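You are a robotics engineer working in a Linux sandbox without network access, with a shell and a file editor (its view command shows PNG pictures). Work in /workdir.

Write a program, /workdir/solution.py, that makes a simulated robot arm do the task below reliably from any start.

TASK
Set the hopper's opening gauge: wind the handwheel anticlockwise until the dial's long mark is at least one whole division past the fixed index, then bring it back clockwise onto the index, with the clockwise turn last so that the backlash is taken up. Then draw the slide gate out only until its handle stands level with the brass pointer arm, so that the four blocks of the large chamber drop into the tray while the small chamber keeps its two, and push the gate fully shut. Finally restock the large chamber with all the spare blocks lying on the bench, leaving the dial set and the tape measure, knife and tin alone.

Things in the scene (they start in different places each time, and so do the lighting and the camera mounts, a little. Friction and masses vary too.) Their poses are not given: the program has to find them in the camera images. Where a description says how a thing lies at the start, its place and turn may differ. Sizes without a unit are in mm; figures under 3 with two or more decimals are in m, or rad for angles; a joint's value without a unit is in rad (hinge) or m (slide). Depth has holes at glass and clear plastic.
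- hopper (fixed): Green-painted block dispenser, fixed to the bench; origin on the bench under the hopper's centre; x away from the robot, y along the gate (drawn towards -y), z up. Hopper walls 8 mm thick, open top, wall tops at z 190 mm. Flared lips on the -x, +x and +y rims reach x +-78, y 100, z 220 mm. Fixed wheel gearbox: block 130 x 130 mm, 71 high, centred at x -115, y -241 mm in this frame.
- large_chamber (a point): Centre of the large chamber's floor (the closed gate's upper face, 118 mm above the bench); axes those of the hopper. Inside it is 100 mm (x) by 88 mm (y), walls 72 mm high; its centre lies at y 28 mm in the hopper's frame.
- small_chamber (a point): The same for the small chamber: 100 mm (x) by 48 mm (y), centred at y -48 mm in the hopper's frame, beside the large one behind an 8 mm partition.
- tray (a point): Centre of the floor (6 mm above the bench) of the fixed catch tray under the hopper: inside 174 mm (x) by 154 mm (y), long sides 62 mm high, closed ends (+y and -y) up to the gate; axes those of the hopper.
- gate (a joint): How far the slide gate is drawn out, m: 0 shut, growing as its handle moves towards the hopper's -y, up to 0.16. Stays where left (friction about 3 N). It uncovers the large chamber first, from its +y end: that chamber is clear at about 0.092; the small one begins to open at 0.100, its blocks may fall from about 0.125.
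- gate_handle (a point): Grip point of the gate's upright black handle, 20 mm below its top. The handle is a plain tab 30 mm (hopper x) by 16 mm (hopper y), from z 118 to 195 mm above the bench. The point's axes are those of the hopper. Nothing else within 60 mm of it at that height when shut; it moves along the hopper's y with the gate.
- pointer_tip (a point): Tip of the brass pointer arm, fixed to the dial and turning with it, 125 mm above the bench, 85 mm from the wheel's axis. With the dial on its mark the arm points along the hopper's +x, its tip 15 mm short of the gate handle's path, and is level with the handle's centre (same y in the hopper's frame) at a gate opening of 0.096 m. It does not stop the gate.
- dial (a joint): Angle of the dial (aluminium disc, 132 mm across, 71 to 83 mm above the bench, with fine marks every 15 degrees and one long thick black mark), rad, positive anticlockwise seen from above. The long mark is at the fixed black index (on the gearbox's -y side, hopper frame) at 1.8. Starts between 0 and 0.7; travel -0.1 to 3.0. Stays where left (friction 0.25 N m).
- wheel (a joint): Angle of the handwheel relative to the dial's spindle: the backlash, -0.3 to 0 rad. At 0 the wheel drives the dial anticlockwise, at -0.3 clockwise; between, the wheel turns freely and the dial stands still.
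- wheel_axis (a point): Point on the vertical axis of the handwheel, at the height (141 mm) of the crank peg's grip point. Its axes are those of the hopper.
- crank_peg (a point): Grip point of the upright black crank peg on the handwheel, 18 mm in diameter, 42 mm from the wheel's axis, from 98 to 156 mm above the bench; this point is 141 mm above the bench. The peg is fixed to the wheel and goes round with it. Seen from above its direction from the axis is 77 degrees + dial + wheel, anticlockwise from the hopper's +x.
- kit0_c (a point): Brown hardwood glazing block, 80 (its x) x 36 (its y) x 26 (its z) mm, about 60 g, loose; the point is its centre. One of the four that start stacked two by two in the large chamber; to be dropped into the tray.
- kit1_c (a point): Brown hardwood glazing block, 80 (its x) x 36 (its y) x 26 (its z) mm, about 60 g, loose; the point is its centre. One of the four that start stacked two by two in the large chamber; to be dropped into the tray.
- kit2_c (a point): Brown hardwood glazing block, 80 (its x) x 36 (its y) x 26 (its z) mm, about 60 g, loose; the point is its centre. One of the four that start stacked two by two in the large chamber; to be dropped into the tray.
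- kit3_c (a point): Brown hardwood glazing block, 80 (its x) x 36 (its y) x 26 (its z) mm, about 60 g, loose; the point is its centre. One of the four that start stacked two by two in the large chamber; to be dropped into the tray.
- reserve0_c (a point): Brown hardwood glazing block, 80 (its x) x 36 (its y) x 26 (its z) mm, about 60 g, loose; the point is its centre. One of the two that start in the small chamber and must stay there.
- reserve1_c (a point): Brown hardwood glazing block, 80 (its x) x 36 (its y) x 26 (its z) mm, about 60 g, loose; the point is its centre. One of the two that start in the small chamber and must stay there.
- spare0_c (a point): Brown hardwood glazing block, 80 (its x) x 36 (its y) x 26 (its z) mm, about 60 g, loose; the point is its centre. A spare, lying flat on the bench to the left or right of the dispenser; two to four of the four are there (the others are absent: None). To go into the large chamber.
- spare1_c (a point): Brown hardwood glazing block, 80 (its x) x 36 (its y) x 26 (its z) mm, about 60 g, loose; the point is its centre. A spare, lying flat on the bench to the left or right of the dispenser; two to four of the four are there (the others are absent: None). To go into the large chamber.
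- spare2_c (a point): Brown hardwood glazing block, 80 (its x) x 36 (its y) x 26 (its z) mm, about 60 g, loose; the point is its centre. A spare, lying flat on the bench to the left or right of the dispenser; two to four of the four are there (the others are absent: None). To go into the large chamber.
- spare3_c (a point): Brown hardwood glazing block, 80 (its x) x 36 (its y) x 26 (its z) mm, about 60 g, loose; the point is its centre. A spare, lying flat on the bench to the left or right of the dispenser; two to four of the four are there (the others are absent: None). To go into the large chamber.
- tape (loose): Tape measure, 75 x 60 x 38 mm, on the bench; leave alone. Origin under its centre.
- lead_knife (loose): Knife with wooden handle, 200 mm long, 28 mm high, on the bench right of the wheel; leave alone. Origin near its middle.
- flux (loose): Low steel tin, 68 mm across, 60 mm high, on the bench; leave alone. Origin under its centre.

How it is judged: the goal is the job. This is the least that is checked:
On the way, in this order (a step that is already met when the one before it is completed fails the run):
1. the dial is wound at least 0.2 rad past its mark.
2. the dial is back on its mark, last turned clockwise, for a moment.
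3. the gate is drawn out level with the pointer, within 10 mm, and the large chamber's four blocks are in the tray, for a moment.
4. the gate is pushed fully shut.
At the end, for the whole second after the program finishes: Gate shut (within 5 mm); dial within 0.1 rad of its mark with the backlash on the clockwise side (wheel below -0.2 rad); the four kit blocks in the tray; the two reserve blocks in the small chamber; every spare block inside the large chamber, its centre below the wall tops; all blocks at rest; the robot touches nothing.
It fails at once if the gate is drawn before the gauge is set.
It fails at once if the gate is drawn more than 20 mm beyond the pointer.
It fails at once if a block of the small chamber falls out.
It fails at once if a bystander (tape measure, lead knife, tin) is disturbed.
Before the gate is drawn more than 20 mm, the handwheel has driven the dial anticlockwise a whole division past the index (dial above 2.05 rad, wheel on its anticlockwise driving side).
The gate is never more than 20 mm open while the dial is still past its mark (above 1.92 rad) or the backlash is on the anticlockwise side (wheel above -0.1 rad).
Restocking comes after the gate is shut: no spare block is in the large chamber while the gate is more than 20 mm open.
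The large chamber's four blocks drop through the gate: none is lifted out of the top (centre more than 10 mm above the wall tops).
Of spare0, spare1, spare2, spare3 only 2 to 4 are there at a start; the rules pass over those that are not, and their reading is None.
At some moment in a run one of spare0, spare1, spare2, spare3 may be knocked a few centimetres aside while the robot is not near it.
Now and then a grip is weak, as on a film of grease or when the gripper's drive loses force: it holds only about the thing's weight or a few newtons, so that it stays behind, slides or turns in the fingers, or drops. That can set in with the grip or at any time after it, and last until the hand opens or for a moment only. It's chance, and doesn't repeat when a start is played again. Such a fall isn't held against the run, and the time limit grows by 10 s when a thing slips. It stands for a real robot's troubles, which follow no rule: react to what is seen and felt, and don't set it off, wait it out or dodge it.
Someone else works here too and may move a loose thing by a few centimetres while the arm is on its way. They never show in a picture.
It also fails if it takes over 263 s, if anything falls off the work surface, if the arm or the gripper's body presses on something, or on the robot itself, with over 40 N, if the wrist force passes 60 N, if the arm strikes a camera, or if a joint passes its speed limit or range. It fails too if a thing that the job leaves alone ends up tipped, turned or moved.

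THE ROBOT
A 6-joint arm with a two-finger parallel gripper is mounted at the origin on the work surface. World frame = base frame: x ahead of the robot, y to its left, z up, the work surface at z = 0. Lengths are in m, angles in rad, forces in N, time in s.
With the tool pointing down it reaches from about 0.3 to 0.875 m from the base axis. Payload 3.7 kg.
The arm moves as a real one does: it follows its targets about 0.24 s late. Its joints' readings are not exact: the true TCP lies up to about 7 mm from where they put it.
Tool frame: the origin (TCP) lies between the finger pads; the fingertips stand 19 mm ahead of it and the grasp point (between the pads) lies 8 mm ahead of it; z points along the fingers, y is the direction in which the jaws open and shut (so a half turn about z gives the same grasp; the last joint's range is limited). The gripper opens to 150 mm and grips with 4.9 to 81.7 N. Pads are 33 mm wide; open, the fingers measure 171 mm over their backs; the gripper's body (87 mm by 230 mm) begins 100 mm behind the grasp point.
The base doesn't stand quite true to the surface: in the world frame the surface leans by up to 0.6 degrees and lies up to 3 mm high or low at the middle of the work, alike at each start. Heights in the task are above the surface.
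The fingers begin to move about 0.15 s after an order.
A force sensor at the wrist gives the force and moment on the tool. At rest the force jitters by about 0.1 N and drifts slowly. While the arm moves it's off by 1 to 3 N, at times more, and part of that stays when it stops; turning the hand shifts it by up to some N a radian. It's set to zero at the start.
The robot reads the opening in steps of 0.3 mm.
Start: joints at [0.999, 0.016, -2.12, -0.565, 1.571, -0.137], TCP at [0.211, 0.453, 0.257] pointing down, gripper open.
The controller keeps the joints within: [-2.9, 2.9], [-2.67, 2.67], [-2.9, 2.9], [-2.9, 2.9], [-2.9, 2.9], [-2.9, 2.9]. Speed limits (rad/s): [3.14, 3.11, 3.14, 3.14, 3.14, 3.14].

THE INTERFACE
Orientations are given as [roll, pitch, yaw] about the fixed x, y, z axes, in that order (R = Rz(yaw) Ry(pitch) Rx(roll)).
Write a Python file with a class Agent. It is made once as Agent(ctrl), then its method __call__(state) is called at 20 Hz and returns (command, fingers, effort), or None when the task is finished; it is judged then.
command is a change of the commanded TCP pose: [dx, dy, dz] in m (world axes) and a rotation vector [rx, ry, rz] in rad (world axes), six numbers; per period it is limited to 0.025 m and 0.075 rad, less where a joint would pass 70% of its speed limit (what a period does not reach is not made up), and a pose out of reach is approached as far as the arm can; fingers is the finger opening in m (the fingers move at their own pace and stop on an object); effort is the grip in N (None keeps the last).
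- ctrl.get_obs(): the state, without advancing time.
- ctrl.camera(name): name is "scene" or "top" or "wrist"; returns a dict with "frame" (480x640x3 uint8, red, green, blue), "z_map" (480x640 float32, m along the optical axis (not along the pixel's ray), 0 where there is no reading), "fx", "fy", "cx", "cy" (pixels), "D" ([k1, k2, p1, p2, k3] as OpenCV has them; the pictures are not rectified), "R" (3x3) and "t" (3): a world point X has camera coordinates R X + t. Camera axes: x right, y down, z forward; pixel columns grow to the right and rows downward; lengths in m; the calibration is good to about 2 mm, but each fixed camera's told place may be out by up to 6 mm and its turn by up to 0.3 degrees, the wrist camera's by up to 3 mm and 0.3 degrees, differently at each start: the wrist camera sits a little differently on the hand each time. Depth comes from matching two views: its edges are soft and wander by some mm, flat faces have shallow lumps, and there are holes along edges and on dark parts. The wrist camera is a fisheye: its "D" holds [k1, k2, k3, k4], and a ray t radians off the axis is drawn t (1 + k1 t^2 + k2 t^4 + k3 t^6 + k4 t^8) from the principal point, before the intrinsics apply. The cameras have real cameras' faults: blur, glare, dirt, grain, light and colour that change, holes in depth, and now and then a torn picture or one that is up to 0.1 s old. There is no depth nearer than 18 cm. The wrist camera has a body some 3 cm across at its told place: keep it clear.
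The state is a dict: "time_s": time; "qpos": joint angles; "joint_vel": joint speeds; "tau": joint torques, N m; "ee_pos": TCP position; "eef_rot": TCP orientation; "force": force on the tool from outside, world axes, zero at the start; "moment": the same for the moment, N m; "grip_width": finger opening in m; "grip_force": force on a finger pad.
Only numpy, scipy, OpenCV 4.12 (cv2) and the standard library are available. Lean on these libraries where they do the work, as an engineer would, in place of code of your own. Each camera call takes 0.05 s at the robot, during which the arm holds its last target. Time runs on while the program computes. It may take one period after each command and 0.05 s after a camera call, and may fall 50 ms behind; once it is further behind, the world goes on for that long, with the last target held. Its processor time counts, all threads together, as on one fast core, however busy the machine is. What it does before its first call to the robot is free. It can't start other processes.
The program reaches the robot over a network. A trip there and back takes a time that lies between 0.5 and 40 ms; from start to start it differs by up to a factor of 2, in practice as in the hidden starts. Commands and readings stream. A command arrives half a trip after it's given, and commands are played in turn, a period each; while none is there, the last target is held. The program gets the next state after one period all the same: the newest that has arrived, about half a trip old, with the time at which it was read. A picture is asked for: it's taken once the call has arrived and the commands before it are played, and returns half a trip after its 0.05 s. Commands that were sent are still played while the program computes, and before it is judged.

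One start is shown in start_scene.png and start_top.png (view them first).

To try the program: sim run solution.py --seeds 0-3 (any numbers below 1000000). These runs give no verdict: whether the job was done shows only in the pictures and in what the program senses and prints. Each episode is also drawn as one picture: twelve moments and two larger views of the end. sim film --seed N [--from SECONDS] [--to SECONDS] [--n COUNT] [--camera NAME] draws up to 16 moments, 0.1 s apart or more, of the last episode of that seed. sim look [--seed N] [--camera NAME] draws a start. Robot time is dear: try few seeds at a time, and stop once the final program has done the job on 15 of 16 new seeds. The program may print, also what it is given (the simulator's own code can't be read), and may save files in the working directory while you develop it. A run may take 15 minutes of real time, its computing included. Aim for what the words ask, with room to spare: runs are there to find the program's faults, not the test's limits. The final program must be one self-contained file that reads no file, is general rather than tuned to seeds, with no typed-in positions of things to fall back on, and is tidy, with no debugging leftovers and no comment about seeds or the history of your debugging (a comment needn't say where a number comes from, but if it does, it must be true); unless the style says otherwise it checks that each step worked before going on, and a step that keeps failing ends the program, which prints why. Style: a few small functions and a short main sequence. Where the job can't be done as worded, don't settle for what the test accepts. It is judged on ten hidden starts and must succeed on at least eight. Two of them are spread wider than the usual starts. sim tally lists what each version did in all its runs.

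View /workdir/start_scene.png

View /workdir/start_top.png

```bash
cd /workdir; ls -la; sim --help; sim run --help; sim look --help; sim film --help; nproc; python3 -c "import scipy,cv2,numpy;print(scipy.__version__,cv2.__version__,numpy.__version__)"; pip list 2>/dev/null
```

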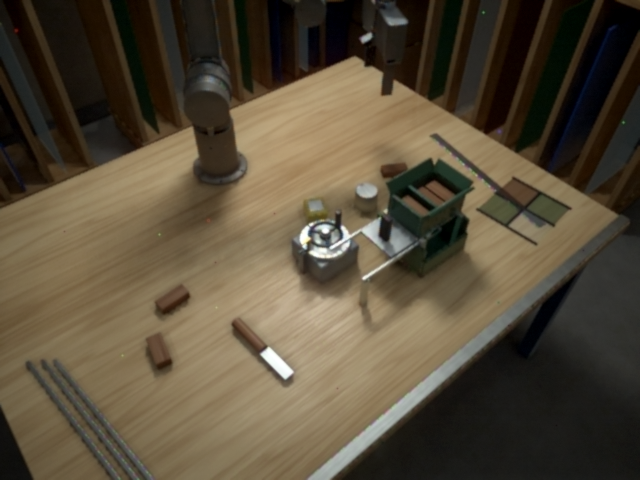

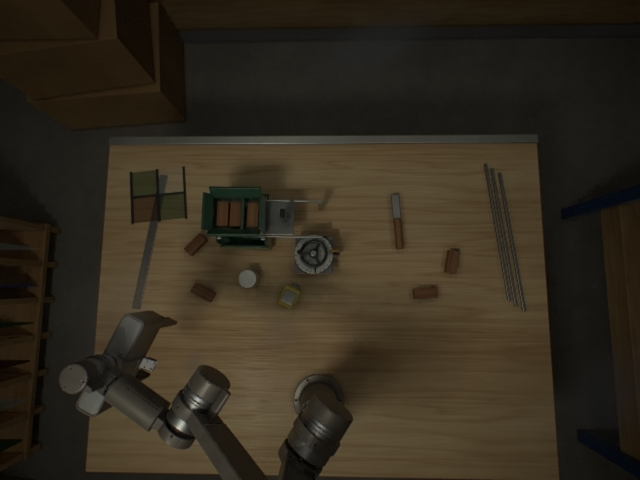

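```text
total 652
drwxr-xr-x  3 agent agent   4096 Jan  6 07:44 .
drwxr-xr-x 23 root  root    4096 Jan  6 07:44 ..
drwxr-xr-x  2 agent agent   4096 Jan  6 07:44 pics
-rw-r--r--  1 agent agent 352683 Jan  1  1970 start_scene.png
-rw-r--r--  1 agent agent 296623 Jan  1  1970 start_top.png
usage: sim [-h] {run,look,film,tally} ...

positional arguments:
  {run,look,film,tally}

options:
  -h, --help            show this help message and exit
usage: sim run [-h] [--seeds SEEDS] [--film] program

positional arguments:
  program

options:
  -h, --help     show this help message and exit
  --seeds SEEDS
  --film
usage: sim look [-h] [--seed SEED] [--camera CAMERA]

options:
  -h, --help       show this help message and exit
  --seed SEED
  --camera CAMERA
usage: sim film [-h] [--seed SEED] [--from START] [--to STOP] [--n N]
                [--camera CAMERA]

options:
  -h, --help       show this help message and exit
  --seed SEED
  --from START
  --to STOP
  --n N
  --camera CAMERA
4
1.16.1 4.12.0 2.3.5
```

```bash
cd /workdir; mkdir -p dev data; cat > dev/cap0.py <<'E'
import numpy as np, pickle, time, os
class Agent:
    def __init__(s, ctrl):
        s.c=ctrl; s.n=0
    def __call__(s, st):
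        d={k:s.c.camera(k) for k in ("scene","top","wrist")}
        d['top2']=s.c.camera('top')
        d['st']=st
        print(st)
        for k in ("scene","top","wrist"):
            print(k,{a:b for a,b in d[k].items() if a not in('frame','z_map')}, -np.array(d[k]['R']).T@d[k]['t'])
        pickle.dump(d,open('data/c0_%d.pkl'%int(time.time()*1000),'wb'))
        return None
E
time sim run dev/cap0.py --seeds 0-1; ls data pics
```

```text
seed 0: ran (1.57 s)
  peaks (forces smoothed over 0.04 s; joint_speed as a share of its limit): {'wrist_N': 0.02, 'joint_speed': 0.0}
  printed:
    {'time_s': 0.0, 'qpos': array([ 0.99919192,  0.01640038, -2.12045816, -0.56427447,  1.57080124,
           -0.13681648]), 'joint_vel': array([ 0.001836  , -0.00111963, -0.00323362, -0.00167451, -0.00318166,
            0.00011854]), 'tau': array([ 1.11254874e-01, -1.71531021e+01,  1.67978212e+01, -4.81626287e+00,
           -1.37027736e-02,  2.13668764e-02]), 'ee_pos': array([0.21030839, 0.45304233, 0.25676674]), 'eef_rot': array([-3.14134395e+00,  1.77037124e-03,  1.13600861e+00]), 'force': array([0., 0., 0.]), 'moment': array([-2.87080981e-05, -4.03932112e-04,  2.44342735e-04]), 'grip_force': 0.0, 'grip_width': 0.149894}
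    scene {'fx': 535.51, 'fy': 535.51, 'cx': 319.5, 'cy': 239.5, 'D': array([0., 0., 0., 0., 0.]), 'R': array([[ 0.65740679,  0.75352032,  0.00484268],
           [ 0.57120051, -0.49413019, -0.65541233],
           [-0.49147359,  0.43363866, -0.75525573]]), 't': array([-0.34249807, -0.22816779,  1.6780843 ])} [ 1.18022424 -0.58234756  1.11949742]
    top {'fx': 349.21333333333337, 'fy': 349.21333333333337, 'cx': 317.3733333333333, 'cy': 245.17999999999998, 'D': array([0., 0., 0., 0., 0.]), 'R': array([[-0.00733123, -0.99997158,  0.00175658],
           [-0.98958418,  0.00700249, -0.14378498],
           [ 0.14376859, -0.0027924 , -0.98960739]]), 't': array([-0.019897  ,  0.55434499,  1.18484586])} [ 0.37808154 -0.02046967  1.25227365]
    wrist {'fx': 247.42800000000003, 'fy': 247.496, 'cx': 318.264, 'cy': 241.052, 'D': array([-2.369e-02,  2.620e-03, -2.030e-03,  9.000e-05]), 'R': array([[ 9.06923189e-01, -4.21295827e-01, -3.93865230e-04],
           [-4.12008275e-01, -8.87124331e-01,  2.07989430e-01],
           [-8.79744864e-02, -1.88468161e-01, -9.78130994e-01]]), 't': array([0.01544615, 0.46099498, 0.55161981])} [0.22445374 0.51943003 0.44368043]
seed 1: ran (1.54 s)
  peaks (forces smoothed over 0.04 s; joint_speed as a share of its limit): {'wrist_N': 0.02, 'joint_speed': 0.0}
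  printed:
    {'time_s': 0.0, 'qpos': array([ 0.99919952,  0.01640735, -2.12046877, -0.56428204,  1.57080339,
           -0.13679637]), 'joint_vel': array([-0.00067649,  0.00065149, -0.00269775, -0.00031359,  0.0038098 ,
            0.00328871]), 'tau': array([  0.12282892, -17.22309023,  16.82423714,  -4.80833662,
             0.04527597,   0.04972012]), 'ee_pos': array([0.21030298, 0.4530419 , 0.25675973]), 'eef_rot': array([-3.14134050e+00,  1.77999389e-03,  1.13599611e+00]), 'force': array([0., 0., 0.]), 'moment': array([0.0046818 , 0.00312102, 0.00176415]), 'grip_force': 0.0, 'grip_width': 0.149894}
    scene {'fx': 535.51, 'fy': 535.51, 'cx': 319.5, 'cy': 239.5, 'D': array([0., 0., 0., 0., 0.]), 'R': array([[ 0.67143768,  0.74099341,  0.01001093],
           [ 0.55034636, -0.48954862, -0.67635866],
           [-0.49627647,  0.45964217, -0.73650441]]), 't': array([-0.3578656 , -0.21548769,  1.66094949])} [ 1.18316747 -0.60375807  1.08113223]
    top {'fx': 349.21333333333337, 'fy': 349.21333333333337, 'cx': 317.3733333333333, 'cy': 245.17999999999998, 'D': array([0., 0., 0., 0., 0.]), 'R': array([[-1.99596484e-02, -9.99793121e-01, -3.91507401e-03],
           [-9.88082895e-01,  2.03233344e-02, -1.52575077e-01],
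           [ 1.52623080e-01,  8.23072776e-04, -9.88284128e-01]]), 't': array([0.00228339, 0.55066714, 1.20333656])} [ 0.36049343 -0.0098989   1.27326544]
    wrist {'fx': 247.42800000000003, 'fy': 247.496, 'cx': 318.264, 'cy': 241.052, 'D': array([-2.369e-02,  2.620e-03, -2.030e-03,  9.000e-05]), 'R': array([[ 9.06923346e-01, -4.21295489e-01, -3.94178427e-04],
           [-4.12007880e-01, -8.87124501e-01,  2.07989485e-01],
           [-8.79747171e-02, -1.88468115e-01, -9.78130982e-01]]), 't': array([0.01544873, 0.46099535, 0.55161923])} [0.22445145 0.51943138 0.44367977]
2 run
data:
c0_1799221575290.pkl
c0_1799221575533.pkl

pics:

real	0m6.080s
user	0m0.036s
sys	0m0.004s
```

```bash
cd /workdir; cat > dev/u.py <<'E'
import numpy as np, cv2, pickle, glob
def rays(c,fish):
    K=np.array([[c['fx'],0,c['cx']],[0,c['fy'],c['cy']],[0,0,1]])
    uv=np.stack(np.meshgrid(np.arange(640.),np.arange(480.)),-1).reshape(-1,1,2)
    n=cv2.fisheye.undistortPoints(uv,K,np.array(c['D'])) if fish else cv2.undistortPoints(uv,K,np.array(c['D']))
    return np.concatenate([n.reshape(480,640,2),np.ones((480,640,1))],-1)
def cloud(c):
    P=rays(c,len(c['D'])==4)*c['z_map'][...,None]
    return (P-c['t'])@c['R']
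def hvis(c,lo=-.02,hi=.23):
    z=cloud(c)[...,2]
    v=cv2.applyColorMap(np.clip((z-lo)/(hi-lo)*255,0,255).astype('u1'),cv2.COLORMAP_TURBO)
    v[c['z_map']==0]=0
    return v
def bgr(c): return np.ascontiguousarray(c['frame'][...,::-1])
E
cat > dev/v0.py <<'E'
from u import *
d=pickle.load(open(sorted(glob.glob('data/c0*'))[0],'rb'))
cv2.imwrite('pics/a.png',np.vstack([np.hstack([bgr(d[k]),hvis(d[k])]) for k in('scene','top','wrist')]))
c=d['top']
cv2.imwrite('pics/b.png',np.vstack([cv2.resize(x[150:330,160:480],None,fx=4,fy=4,interpolation=cv2.INTER_CUBIC) for x in (cv2.convertScaleAbs(bgr(c),alpha=2),hvis(c))]))
E
python3 dev/v0.py
```

View /workdir/pics/a.png

View /workdir/pics/b.png

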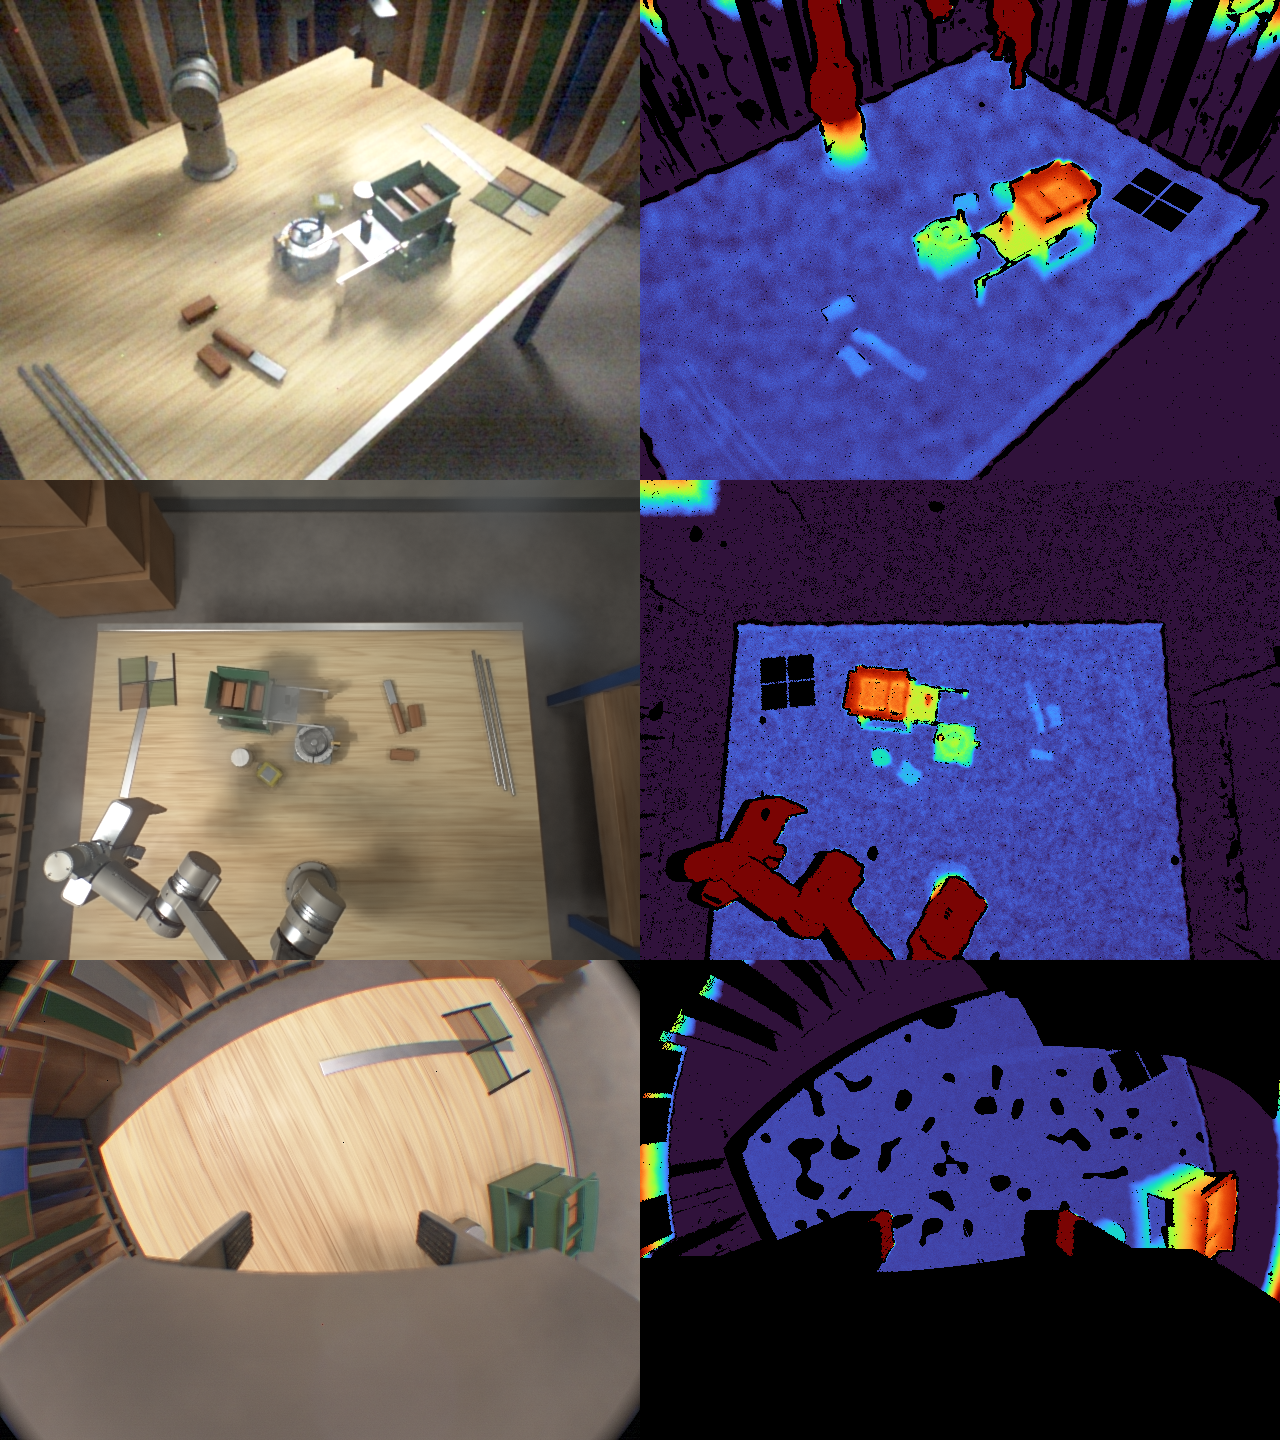

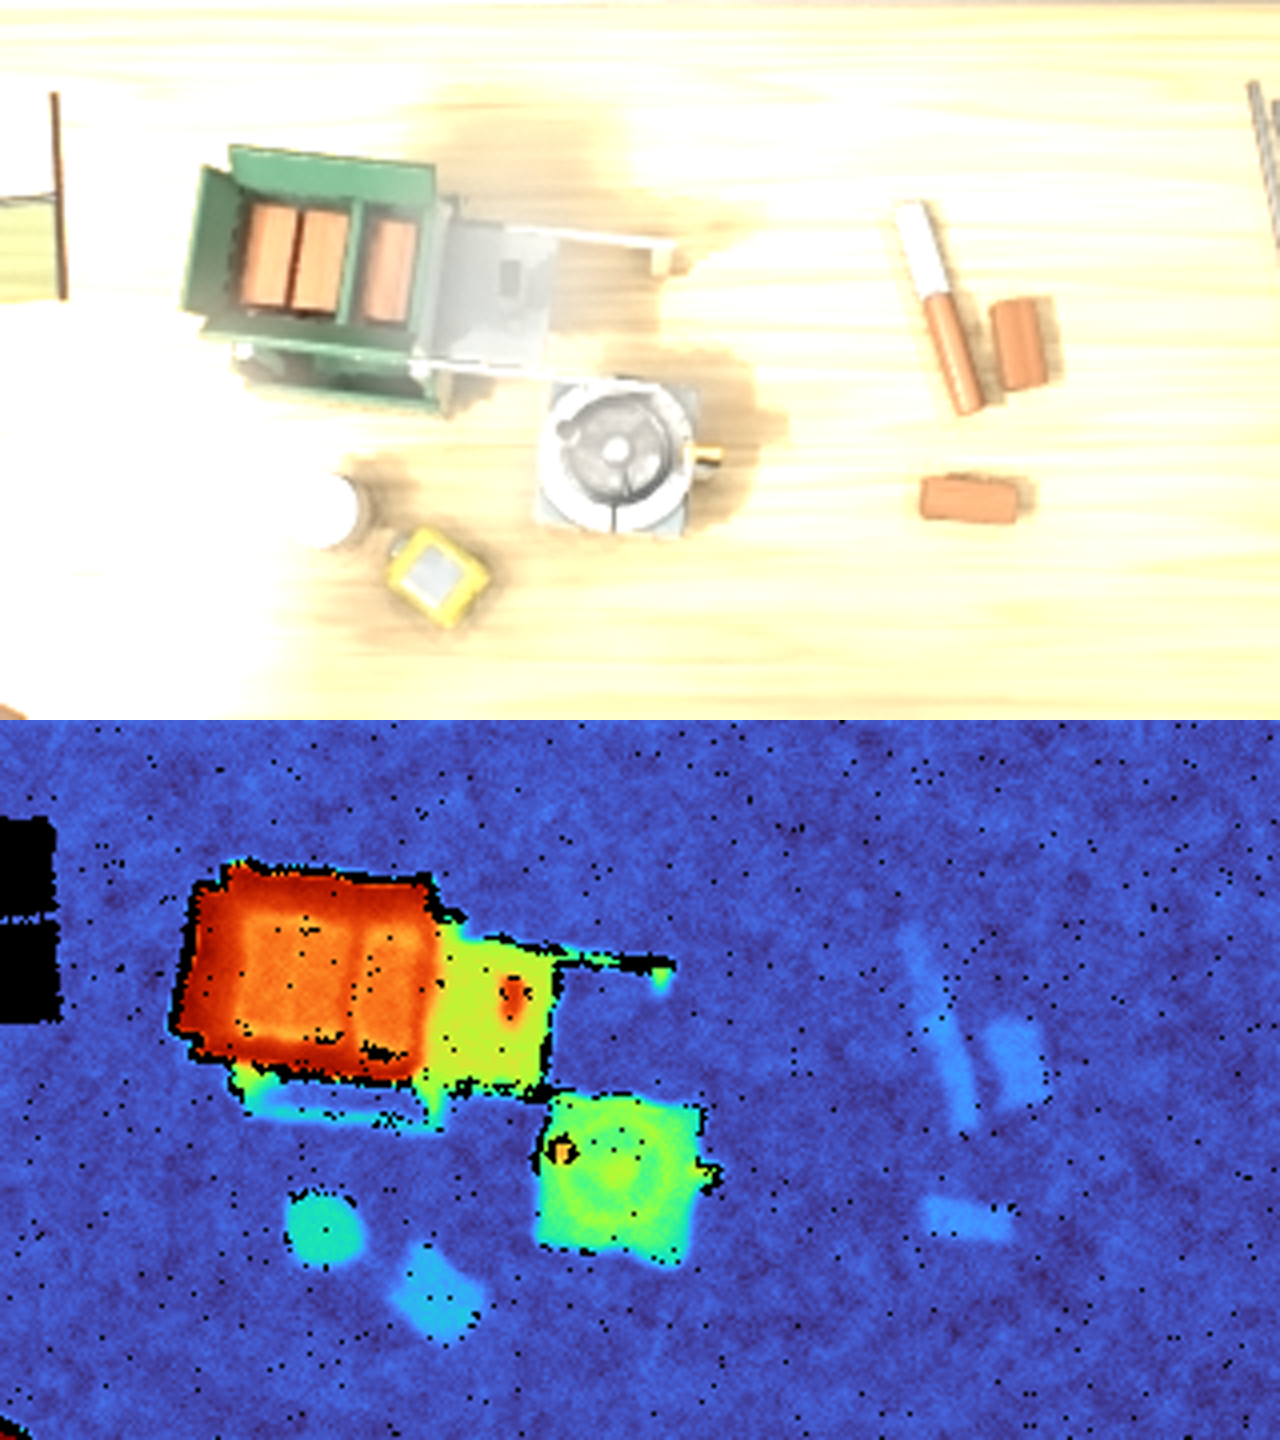

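```bash
cd /workdir; cat > dev/cap1.py <<'E'
import numpy as np, pickle, time, cv2, sys
from scipy.spatial.transform import Rotation as Ro
sys.path.insert(0,'/workdir/dev')
from u import cloud
class Agent:
    def __init__(s, ctrl):
        s.c=ctrl; s.g=None; s.w=.15
    def move(s,p,yaw,v=.3):
        d=np.array(p)-s.p; dy=yaw-s.yaw
        n=int(max(np.linalg.norm(d)/v,abs(dy)/1.0,.3)*1.5*20)
        u=np.linspace(0,1,n+1); u=np.diff(3*u*u-2*u**3)
        for k in u: yield np.r_[d*k,0,0,dy*k]
        s.p=np.array(p); s.yaw=yaw
        L=[]
        for i in range(14):
            yield np.zeros(6)
            L.append(np.linalg.norm(s.st['ee_pos']-s.p)*1000)
        print(np.round(L,1), np.round(s.st['force'],1), np.round(s.st['qpos'],2), np.round(s.st['eef_rot'],3))
    def run(s):
        s.p=s.st['ee_pos'].copy(); s.yaw=s.st['eef_rot'][2]
        d={k:s.c.camera(k) for k in ("scene","top")}
        P=cloud(d['top']); m=(P[...,2]>.16)&(P[...,2]<.24)&(P[...,0]>.4)&(d['top']['z_map']>0)&(abs(P[...,1])<.5)&(P[...,0]<.8)
        h=np.median(P[m],0); print(h)
        d['w']=[]
        for p,yaw,w in [((h[0]-.10,h[1]-.02,.33),0,.15),((h[0]-.10,h[1]-.15,.30),0,.15),((h[0]-.17,h[1]-.26,.22),0,.08),((h[0]-.115,h[1]-.2,.22),-1.57,.036)]:
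            s.w=w
            yield from s.move(p,yaw)
            d['w'].append((s.c.camera('wrist'),s.st,s.c.camera('scene')))
        pickle.dump(d,open('data/c1_%d.pkl'%int(time.time()*1000),'wb'))
    def __call__(s, st):
        s.st=st
        if s.g is None: s.g=s.run()
        c=next(s.g,None)
        return None if c is None else (c,s.w,20)
E
time sim run dev/cap1.py --seeds 0-3; sim run dev/cap0.py --seeds 2-17 >/dev/null
cat > dev/v1.py <<'E'
from u import *
d=pickle.load(open(sorted(glob.glob('data/c1*'))[0],'rb'))
cv2.imwrite('pics/a.png',np.vstack([np.hstack([bgr(w[0])[:330],hvis(w[0])[:330]]) for w in d['w']]))
T=[]
for f in sorted(glob.glob('data/c0*')):
    c=pickle.load(open(f,'rb'))['top']; im=bgr(c)[130:350,90:550]
    T.append(cv2.convertScaleAbs(im,alpha=130/im.mean()))
cv2.imwrite('pics/b.png',np.vstack([np.hstack(T[i:i+3]) for i in range(0,18,3)]))
E
python3 dev/v1.py; ls pics
```

View /workdir/pics/a.png

View /workdir/pics/b.png

```text
seed 0: ran (10.58 s)
  peaks (forces smoothed over 0.04 s; joint_speed as a share of its limit): {'wrist_N': 1.11, 'joint_speed': 0.34}
  printed:
    [0.63743856 0.22355167 0.1827701 ]
    [15.2 10.7  7.5  5.2  3.8  2.8  2.2  1.8  1.5  1.3  1.2  1.1  1.   1. ] [ 1.8 -1.7 -0.3] [ 0.24  0.11 -1.77 -0.31  1.57  0.24] [-3.142e+00  0.000e+00  1.000e-03]
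    [33.3 23.5 16.  10.8  7.4  5.3  4.   3.2  2.6  2.2  1.9  1.7  1.5  1.4] [ 1.7 -1.4 -0.2] [ 0.01  0.06 -1.92 -0.41  1.57  0.01] [-3.142e+00 -0.000e+00  1.000e-03]
    [31.3 22.  14.9 10.1  7.2  5.4  4.2  3.5  2.9  2.4  2.1  1.8  1.6  1.4] [ 2.1 -1.6  0.1] [-0.22  0.01 -2.27 -0.7   1.57 -0.22] [ 3.142e+00 -0.000e+00  1.000e-03]
    [2.6 2.  1.7 1.4 1.2 1.1 1.  1.  0.9 0.9 0.9 0.9 0.9 0.9] [ 0.1 -4.2  0.2] [-0.08  0.13 -2.13 -0.69  1.57  1.48] [-3.141 -0.    -1.57 ]
seed 1: ran (10.37 s)
  peaks (forces smoothed over 0.04 s; joint_speed as a share of its limit): {'wrist_N': 1.12, 'joint_speed': 0.34}
  printed:
    [0.63092693 0.27741621 0.18126445]
    [14.6 10.2  7.1  5.   3.6  2.6  2.1  1.7  1.5  1.3  1.2  1.1  1.   1. ] [-1.6 -0.   0. ] [ 0.34  0.15 -1.72 -0.3   1.57  0.34] [-3.142e+00  0.000e+00  1.000e-03]
    [31.4 22.  14.9 10.1  7.   5.1  3.9  3.1  2.6  2.2  1.9  1.6  1.5  1.3] [-1.8 -0.1  0. ] [ 0.11  0.07 -1.91 -0.41  1.57  0.11] [-3.142e+00 -0.000e+00  1.000e-03]
    [29.6 20.7 14.   9.5  6.8  5.1  4.1  3.4  2.8  2.3  2.   1.7  1.6  1.4] [-1.8  0.1 -0. ] [-0.11 -0.01 -2.29 -0.7   1.57 -0.11] [ 3.142e+00 -0.000e+00  1.000e-03]
    [2.4 1.9 1.6 1.3 1.1 1.  1.  1.  0.9 0.9 0.9 0.9 0.9 0.9] [-2.5  1.8  0.1] [ 0.02  0.13 -2.13 -0.69  1.57  1.59] [-3.141  0.    -1.57 ]
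seed 2: ran (11.02 s)
  peaks (forces smoothed over 0.04 s; joint_speed as a share of its limit): {'wrist_N': 1.1, 'joint_speed': 0.34}
  printed:
    [0.66677896 0.1149376  0.18327231]
    [11.9  8.5  5.9  4.2  3.1  2.4  1.9  1.6  1.4  1.3  1.1  1.1  1.   1. ] [-0.5 -0.5  0.3] [ 0.05  0.11 -1.77 -0.31  1.57  0.05] [-3.142 -0.     0.   ]
    [32.  22.5 15.3 10.4  7.2  5.2  4.   3.2  2.7  2.3  2.   1.8  1.6  1.4] [-0.3 -0.2 -0.1] [-0.18  0.12 -1.85 -0.4   1.57 -0.18] [ 3.142e+00 -0.000e+00  1.000e-03]
    [29.7 20.8 14.1  9.7  6.9  5.2  4.1  3.4  2.9  2.4  2.1  1.8  1.6  1.5] [-0.4 -0.6 -0.1] [-0.41  0.12 -2.14 -0.69  1.57 -0.41] [ 3.141e+00 -0.000e+00  1.000e-03]
    [2.2 1.6 1.1 0.8 0.7 0.7 0.7 0.8 0.8 0.8 0.8 0.9 0.9 0.9] [-1.  -0.1 -0. ] [-0.27  0.21 -2.03 -0.67  1.57  1.3 ] [-3.142 -0.    -1.57 ]
seed 3: ran (10.7 s)
  peaks (forces smoothed over 0.04 s; joint_speed as a share of its limit): {'wrist_N': 1.06, 'joint_speed': 0.35}
  printed:
    [0.51570008 0.08219453 0.18765418]
    [14.5 10.2  7.2  5.   3.6  2.7  2.1  1.8  1.5  1.3  1.2  1.1  1.   1. ] [-0.1 -0.7 -0. ] [-0.01 -0.27 -2.11 -0.27  1.57 -0.01] [-3.142e+00  0.000e+00  1.000e-03]
    [34.3 24.5 16.9 11.4  7.9  5.6  4.2  3.3  2.7  2.3  2.   1.8  1.6  1.4] [-0.2 -0.4 -0.1] [-0.32 -0.25 -2.19 -0.37  1.57 -0.32] [ 3.142e+00 -0.000e+00  1.000e-03]
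    [31.5 22.2 15.2 10.3  7.2  5.3  4.1  3.4  2.8  2.4  2.1  1.8  1.6  1.5] [-0.  -0.5 -0.4] [-0.65 -0.21 -2.45 -0.67  1.57 -0.65] [ 3.141e+00 -0.000e+00  1.000e-03]
    [2.4 1.8 1.2 0.8 0.6 0.5 0.6 0.6 0.7 0.7 0.8 0.8 0.8 0.8] [-0.7 -0.7 -0.1] [-0.45 -0.13 -2.39 -0.69  1.57  1.12] [ 3.142  0.    -1.57 ]
seed 0 drawn, picture: /workdir/pics/film_6_0.png
seed 1 drawn, picture: /workdir/pics/film_6_1.png
seed 2 drawn, picture: /workdir/pics/film_6_2.png
seed 3 drawn, picture: /workdir/pics/film_6_3.png
4 run
a.png
b.png
film_6_0.png
film_6_1.png
film_6_2.png
film_6_3.png

real	0m23.370s
user	0m0.041s
sys	0m0.012s
```

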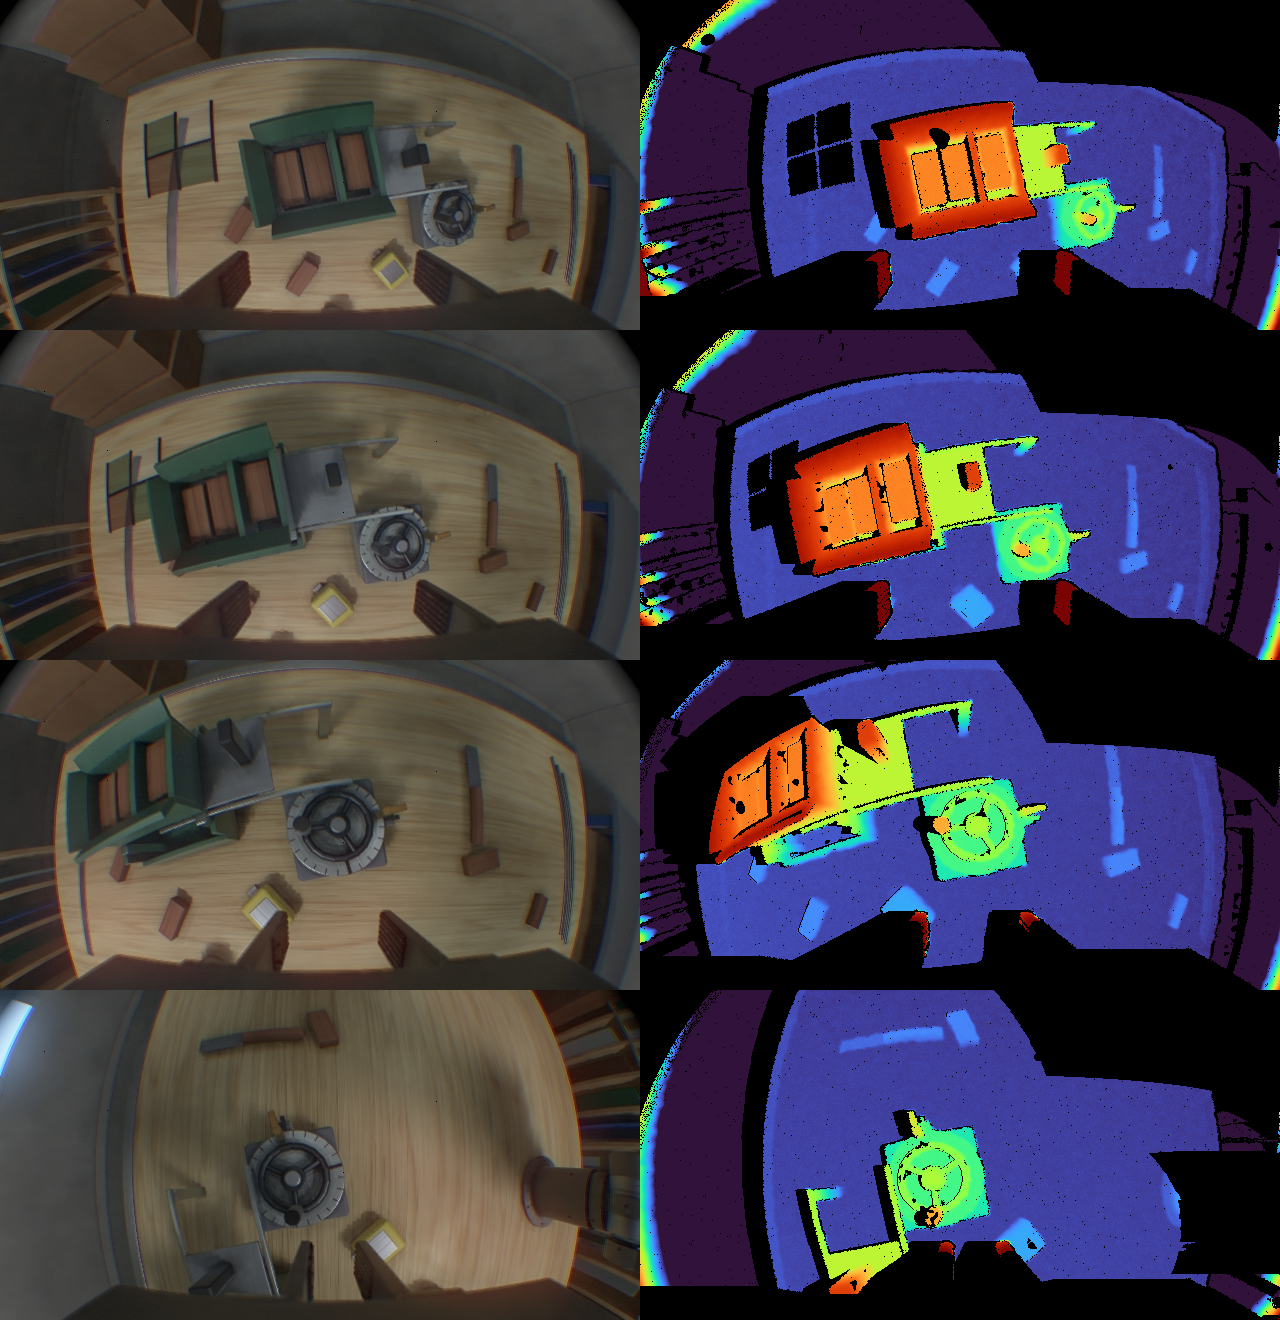

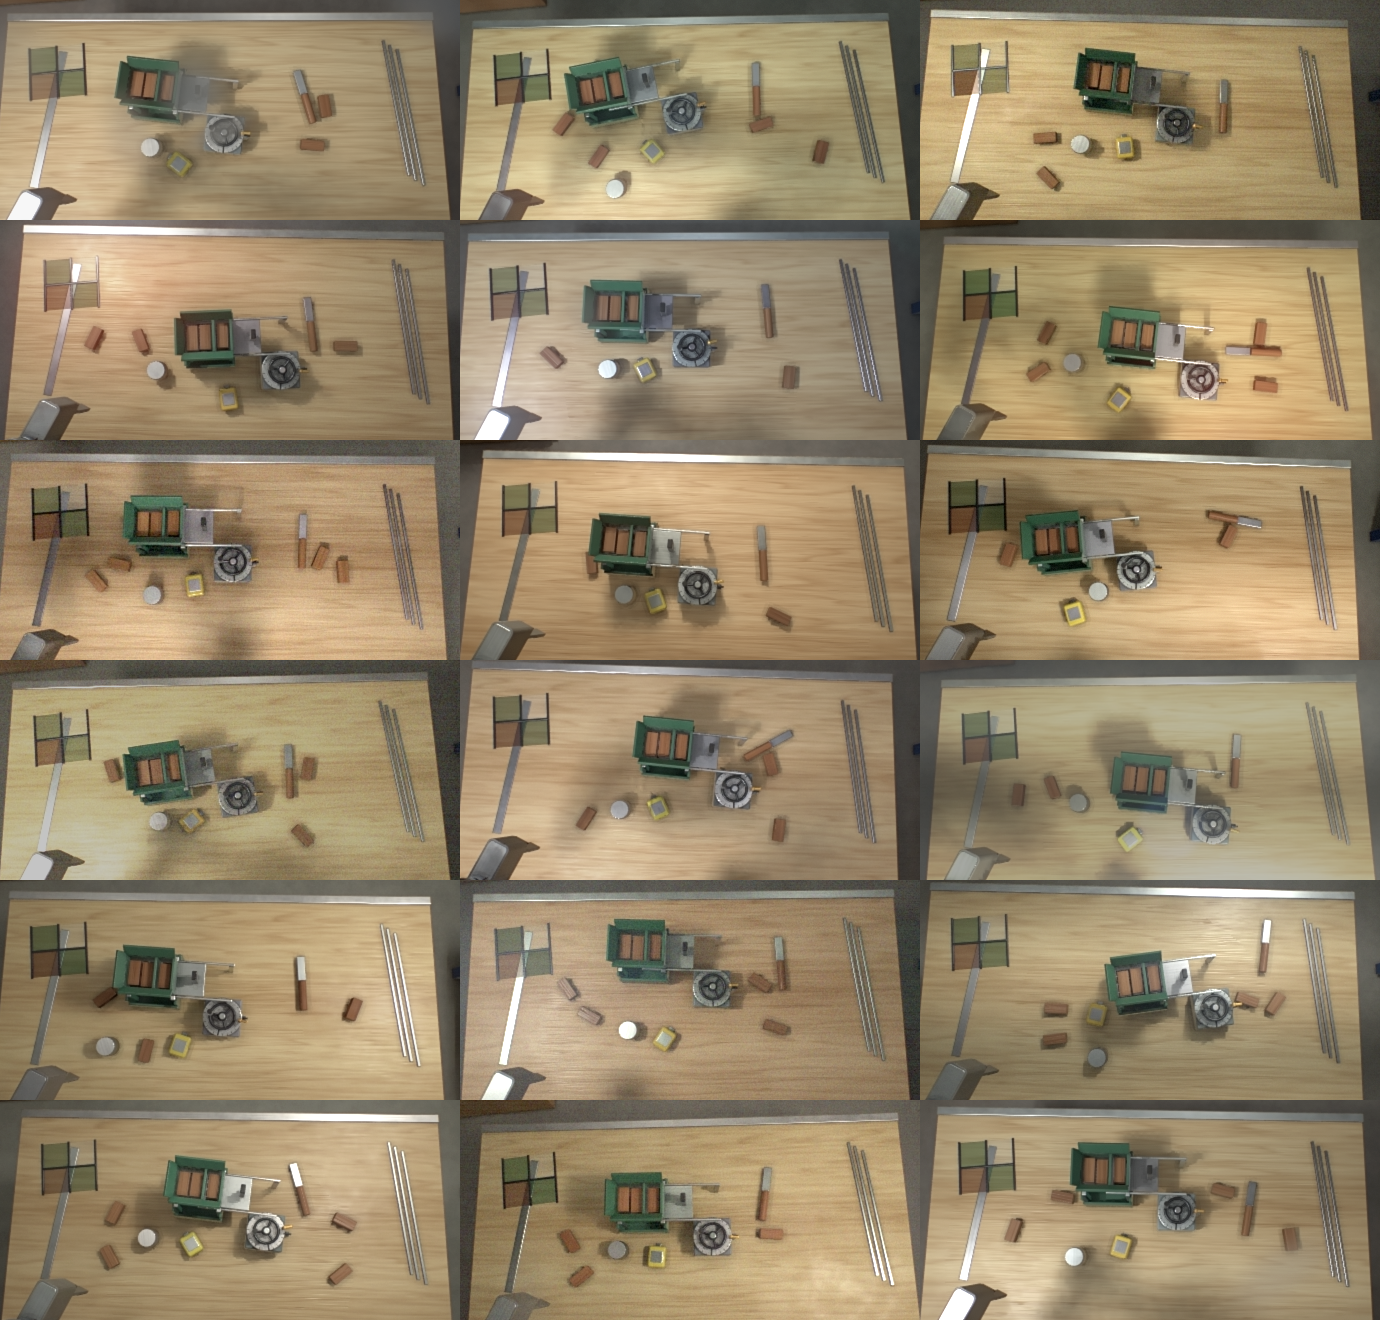

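View /workdir/pics/film_6_1.png

```bash
cd /workdir; cat > dev/v2.py <<'E'
from u import *
F=sorted(glob.glob('data/c1*'))
T=[];S=[]
for f in F:
    d=pickle.load(open(f,'rb'))
    for w in d['w'][2:]:
        T.append(cv2.resize(bgr(w[0])[100:260,230:420],None,fx=2,fy=2,interpolation=cv2.INTER_CUBIC))
cv2.imwrite('pics/a.png',np.vstack([np.hstack(T[i:i+4]) for i in (0,4)]))
from scipy.spatial.transform import Rotation as Ro
# gripper cloud in tool frame
img=np.zeros((900,1500,3),'u1')
for f in F:
  d=pickle.load(open(f,'rb'))
  for w in d['w'][:2]:
    st=w[1]; R=Ro.from_euler('xyz',st['eef_rot']).as_matrix()
    for c,col in((w[2],(0,255,0)),(w[0],(0,0,255))):
        P=(cloud(c)[c['z_map']>0]-st['ee_pos'])@R
        P=P[(abs(P[:,0])<.15)&(abs(P[:,1])<.2)&(P[:,2]<.04)&(P[:,2]>-.38)]
        for p in P:
            img[int(800+p[2]*2000),int(400+p[1]*2000)]=col
            img[int(800+p[2]*2000),int(1150+p[0]*2000)]=col
for k in range(0,900,100): img[k,::4]=120
for k in range(0,800,100): img[::4,k]=120
for k in range(850,1500,100): img[::4,k]=120
cv2.imwrite('pics/b.png',img)
E
python3 dev/v2.py
```

View /workdir/pics/a.png

View /workdir/pics/b.png

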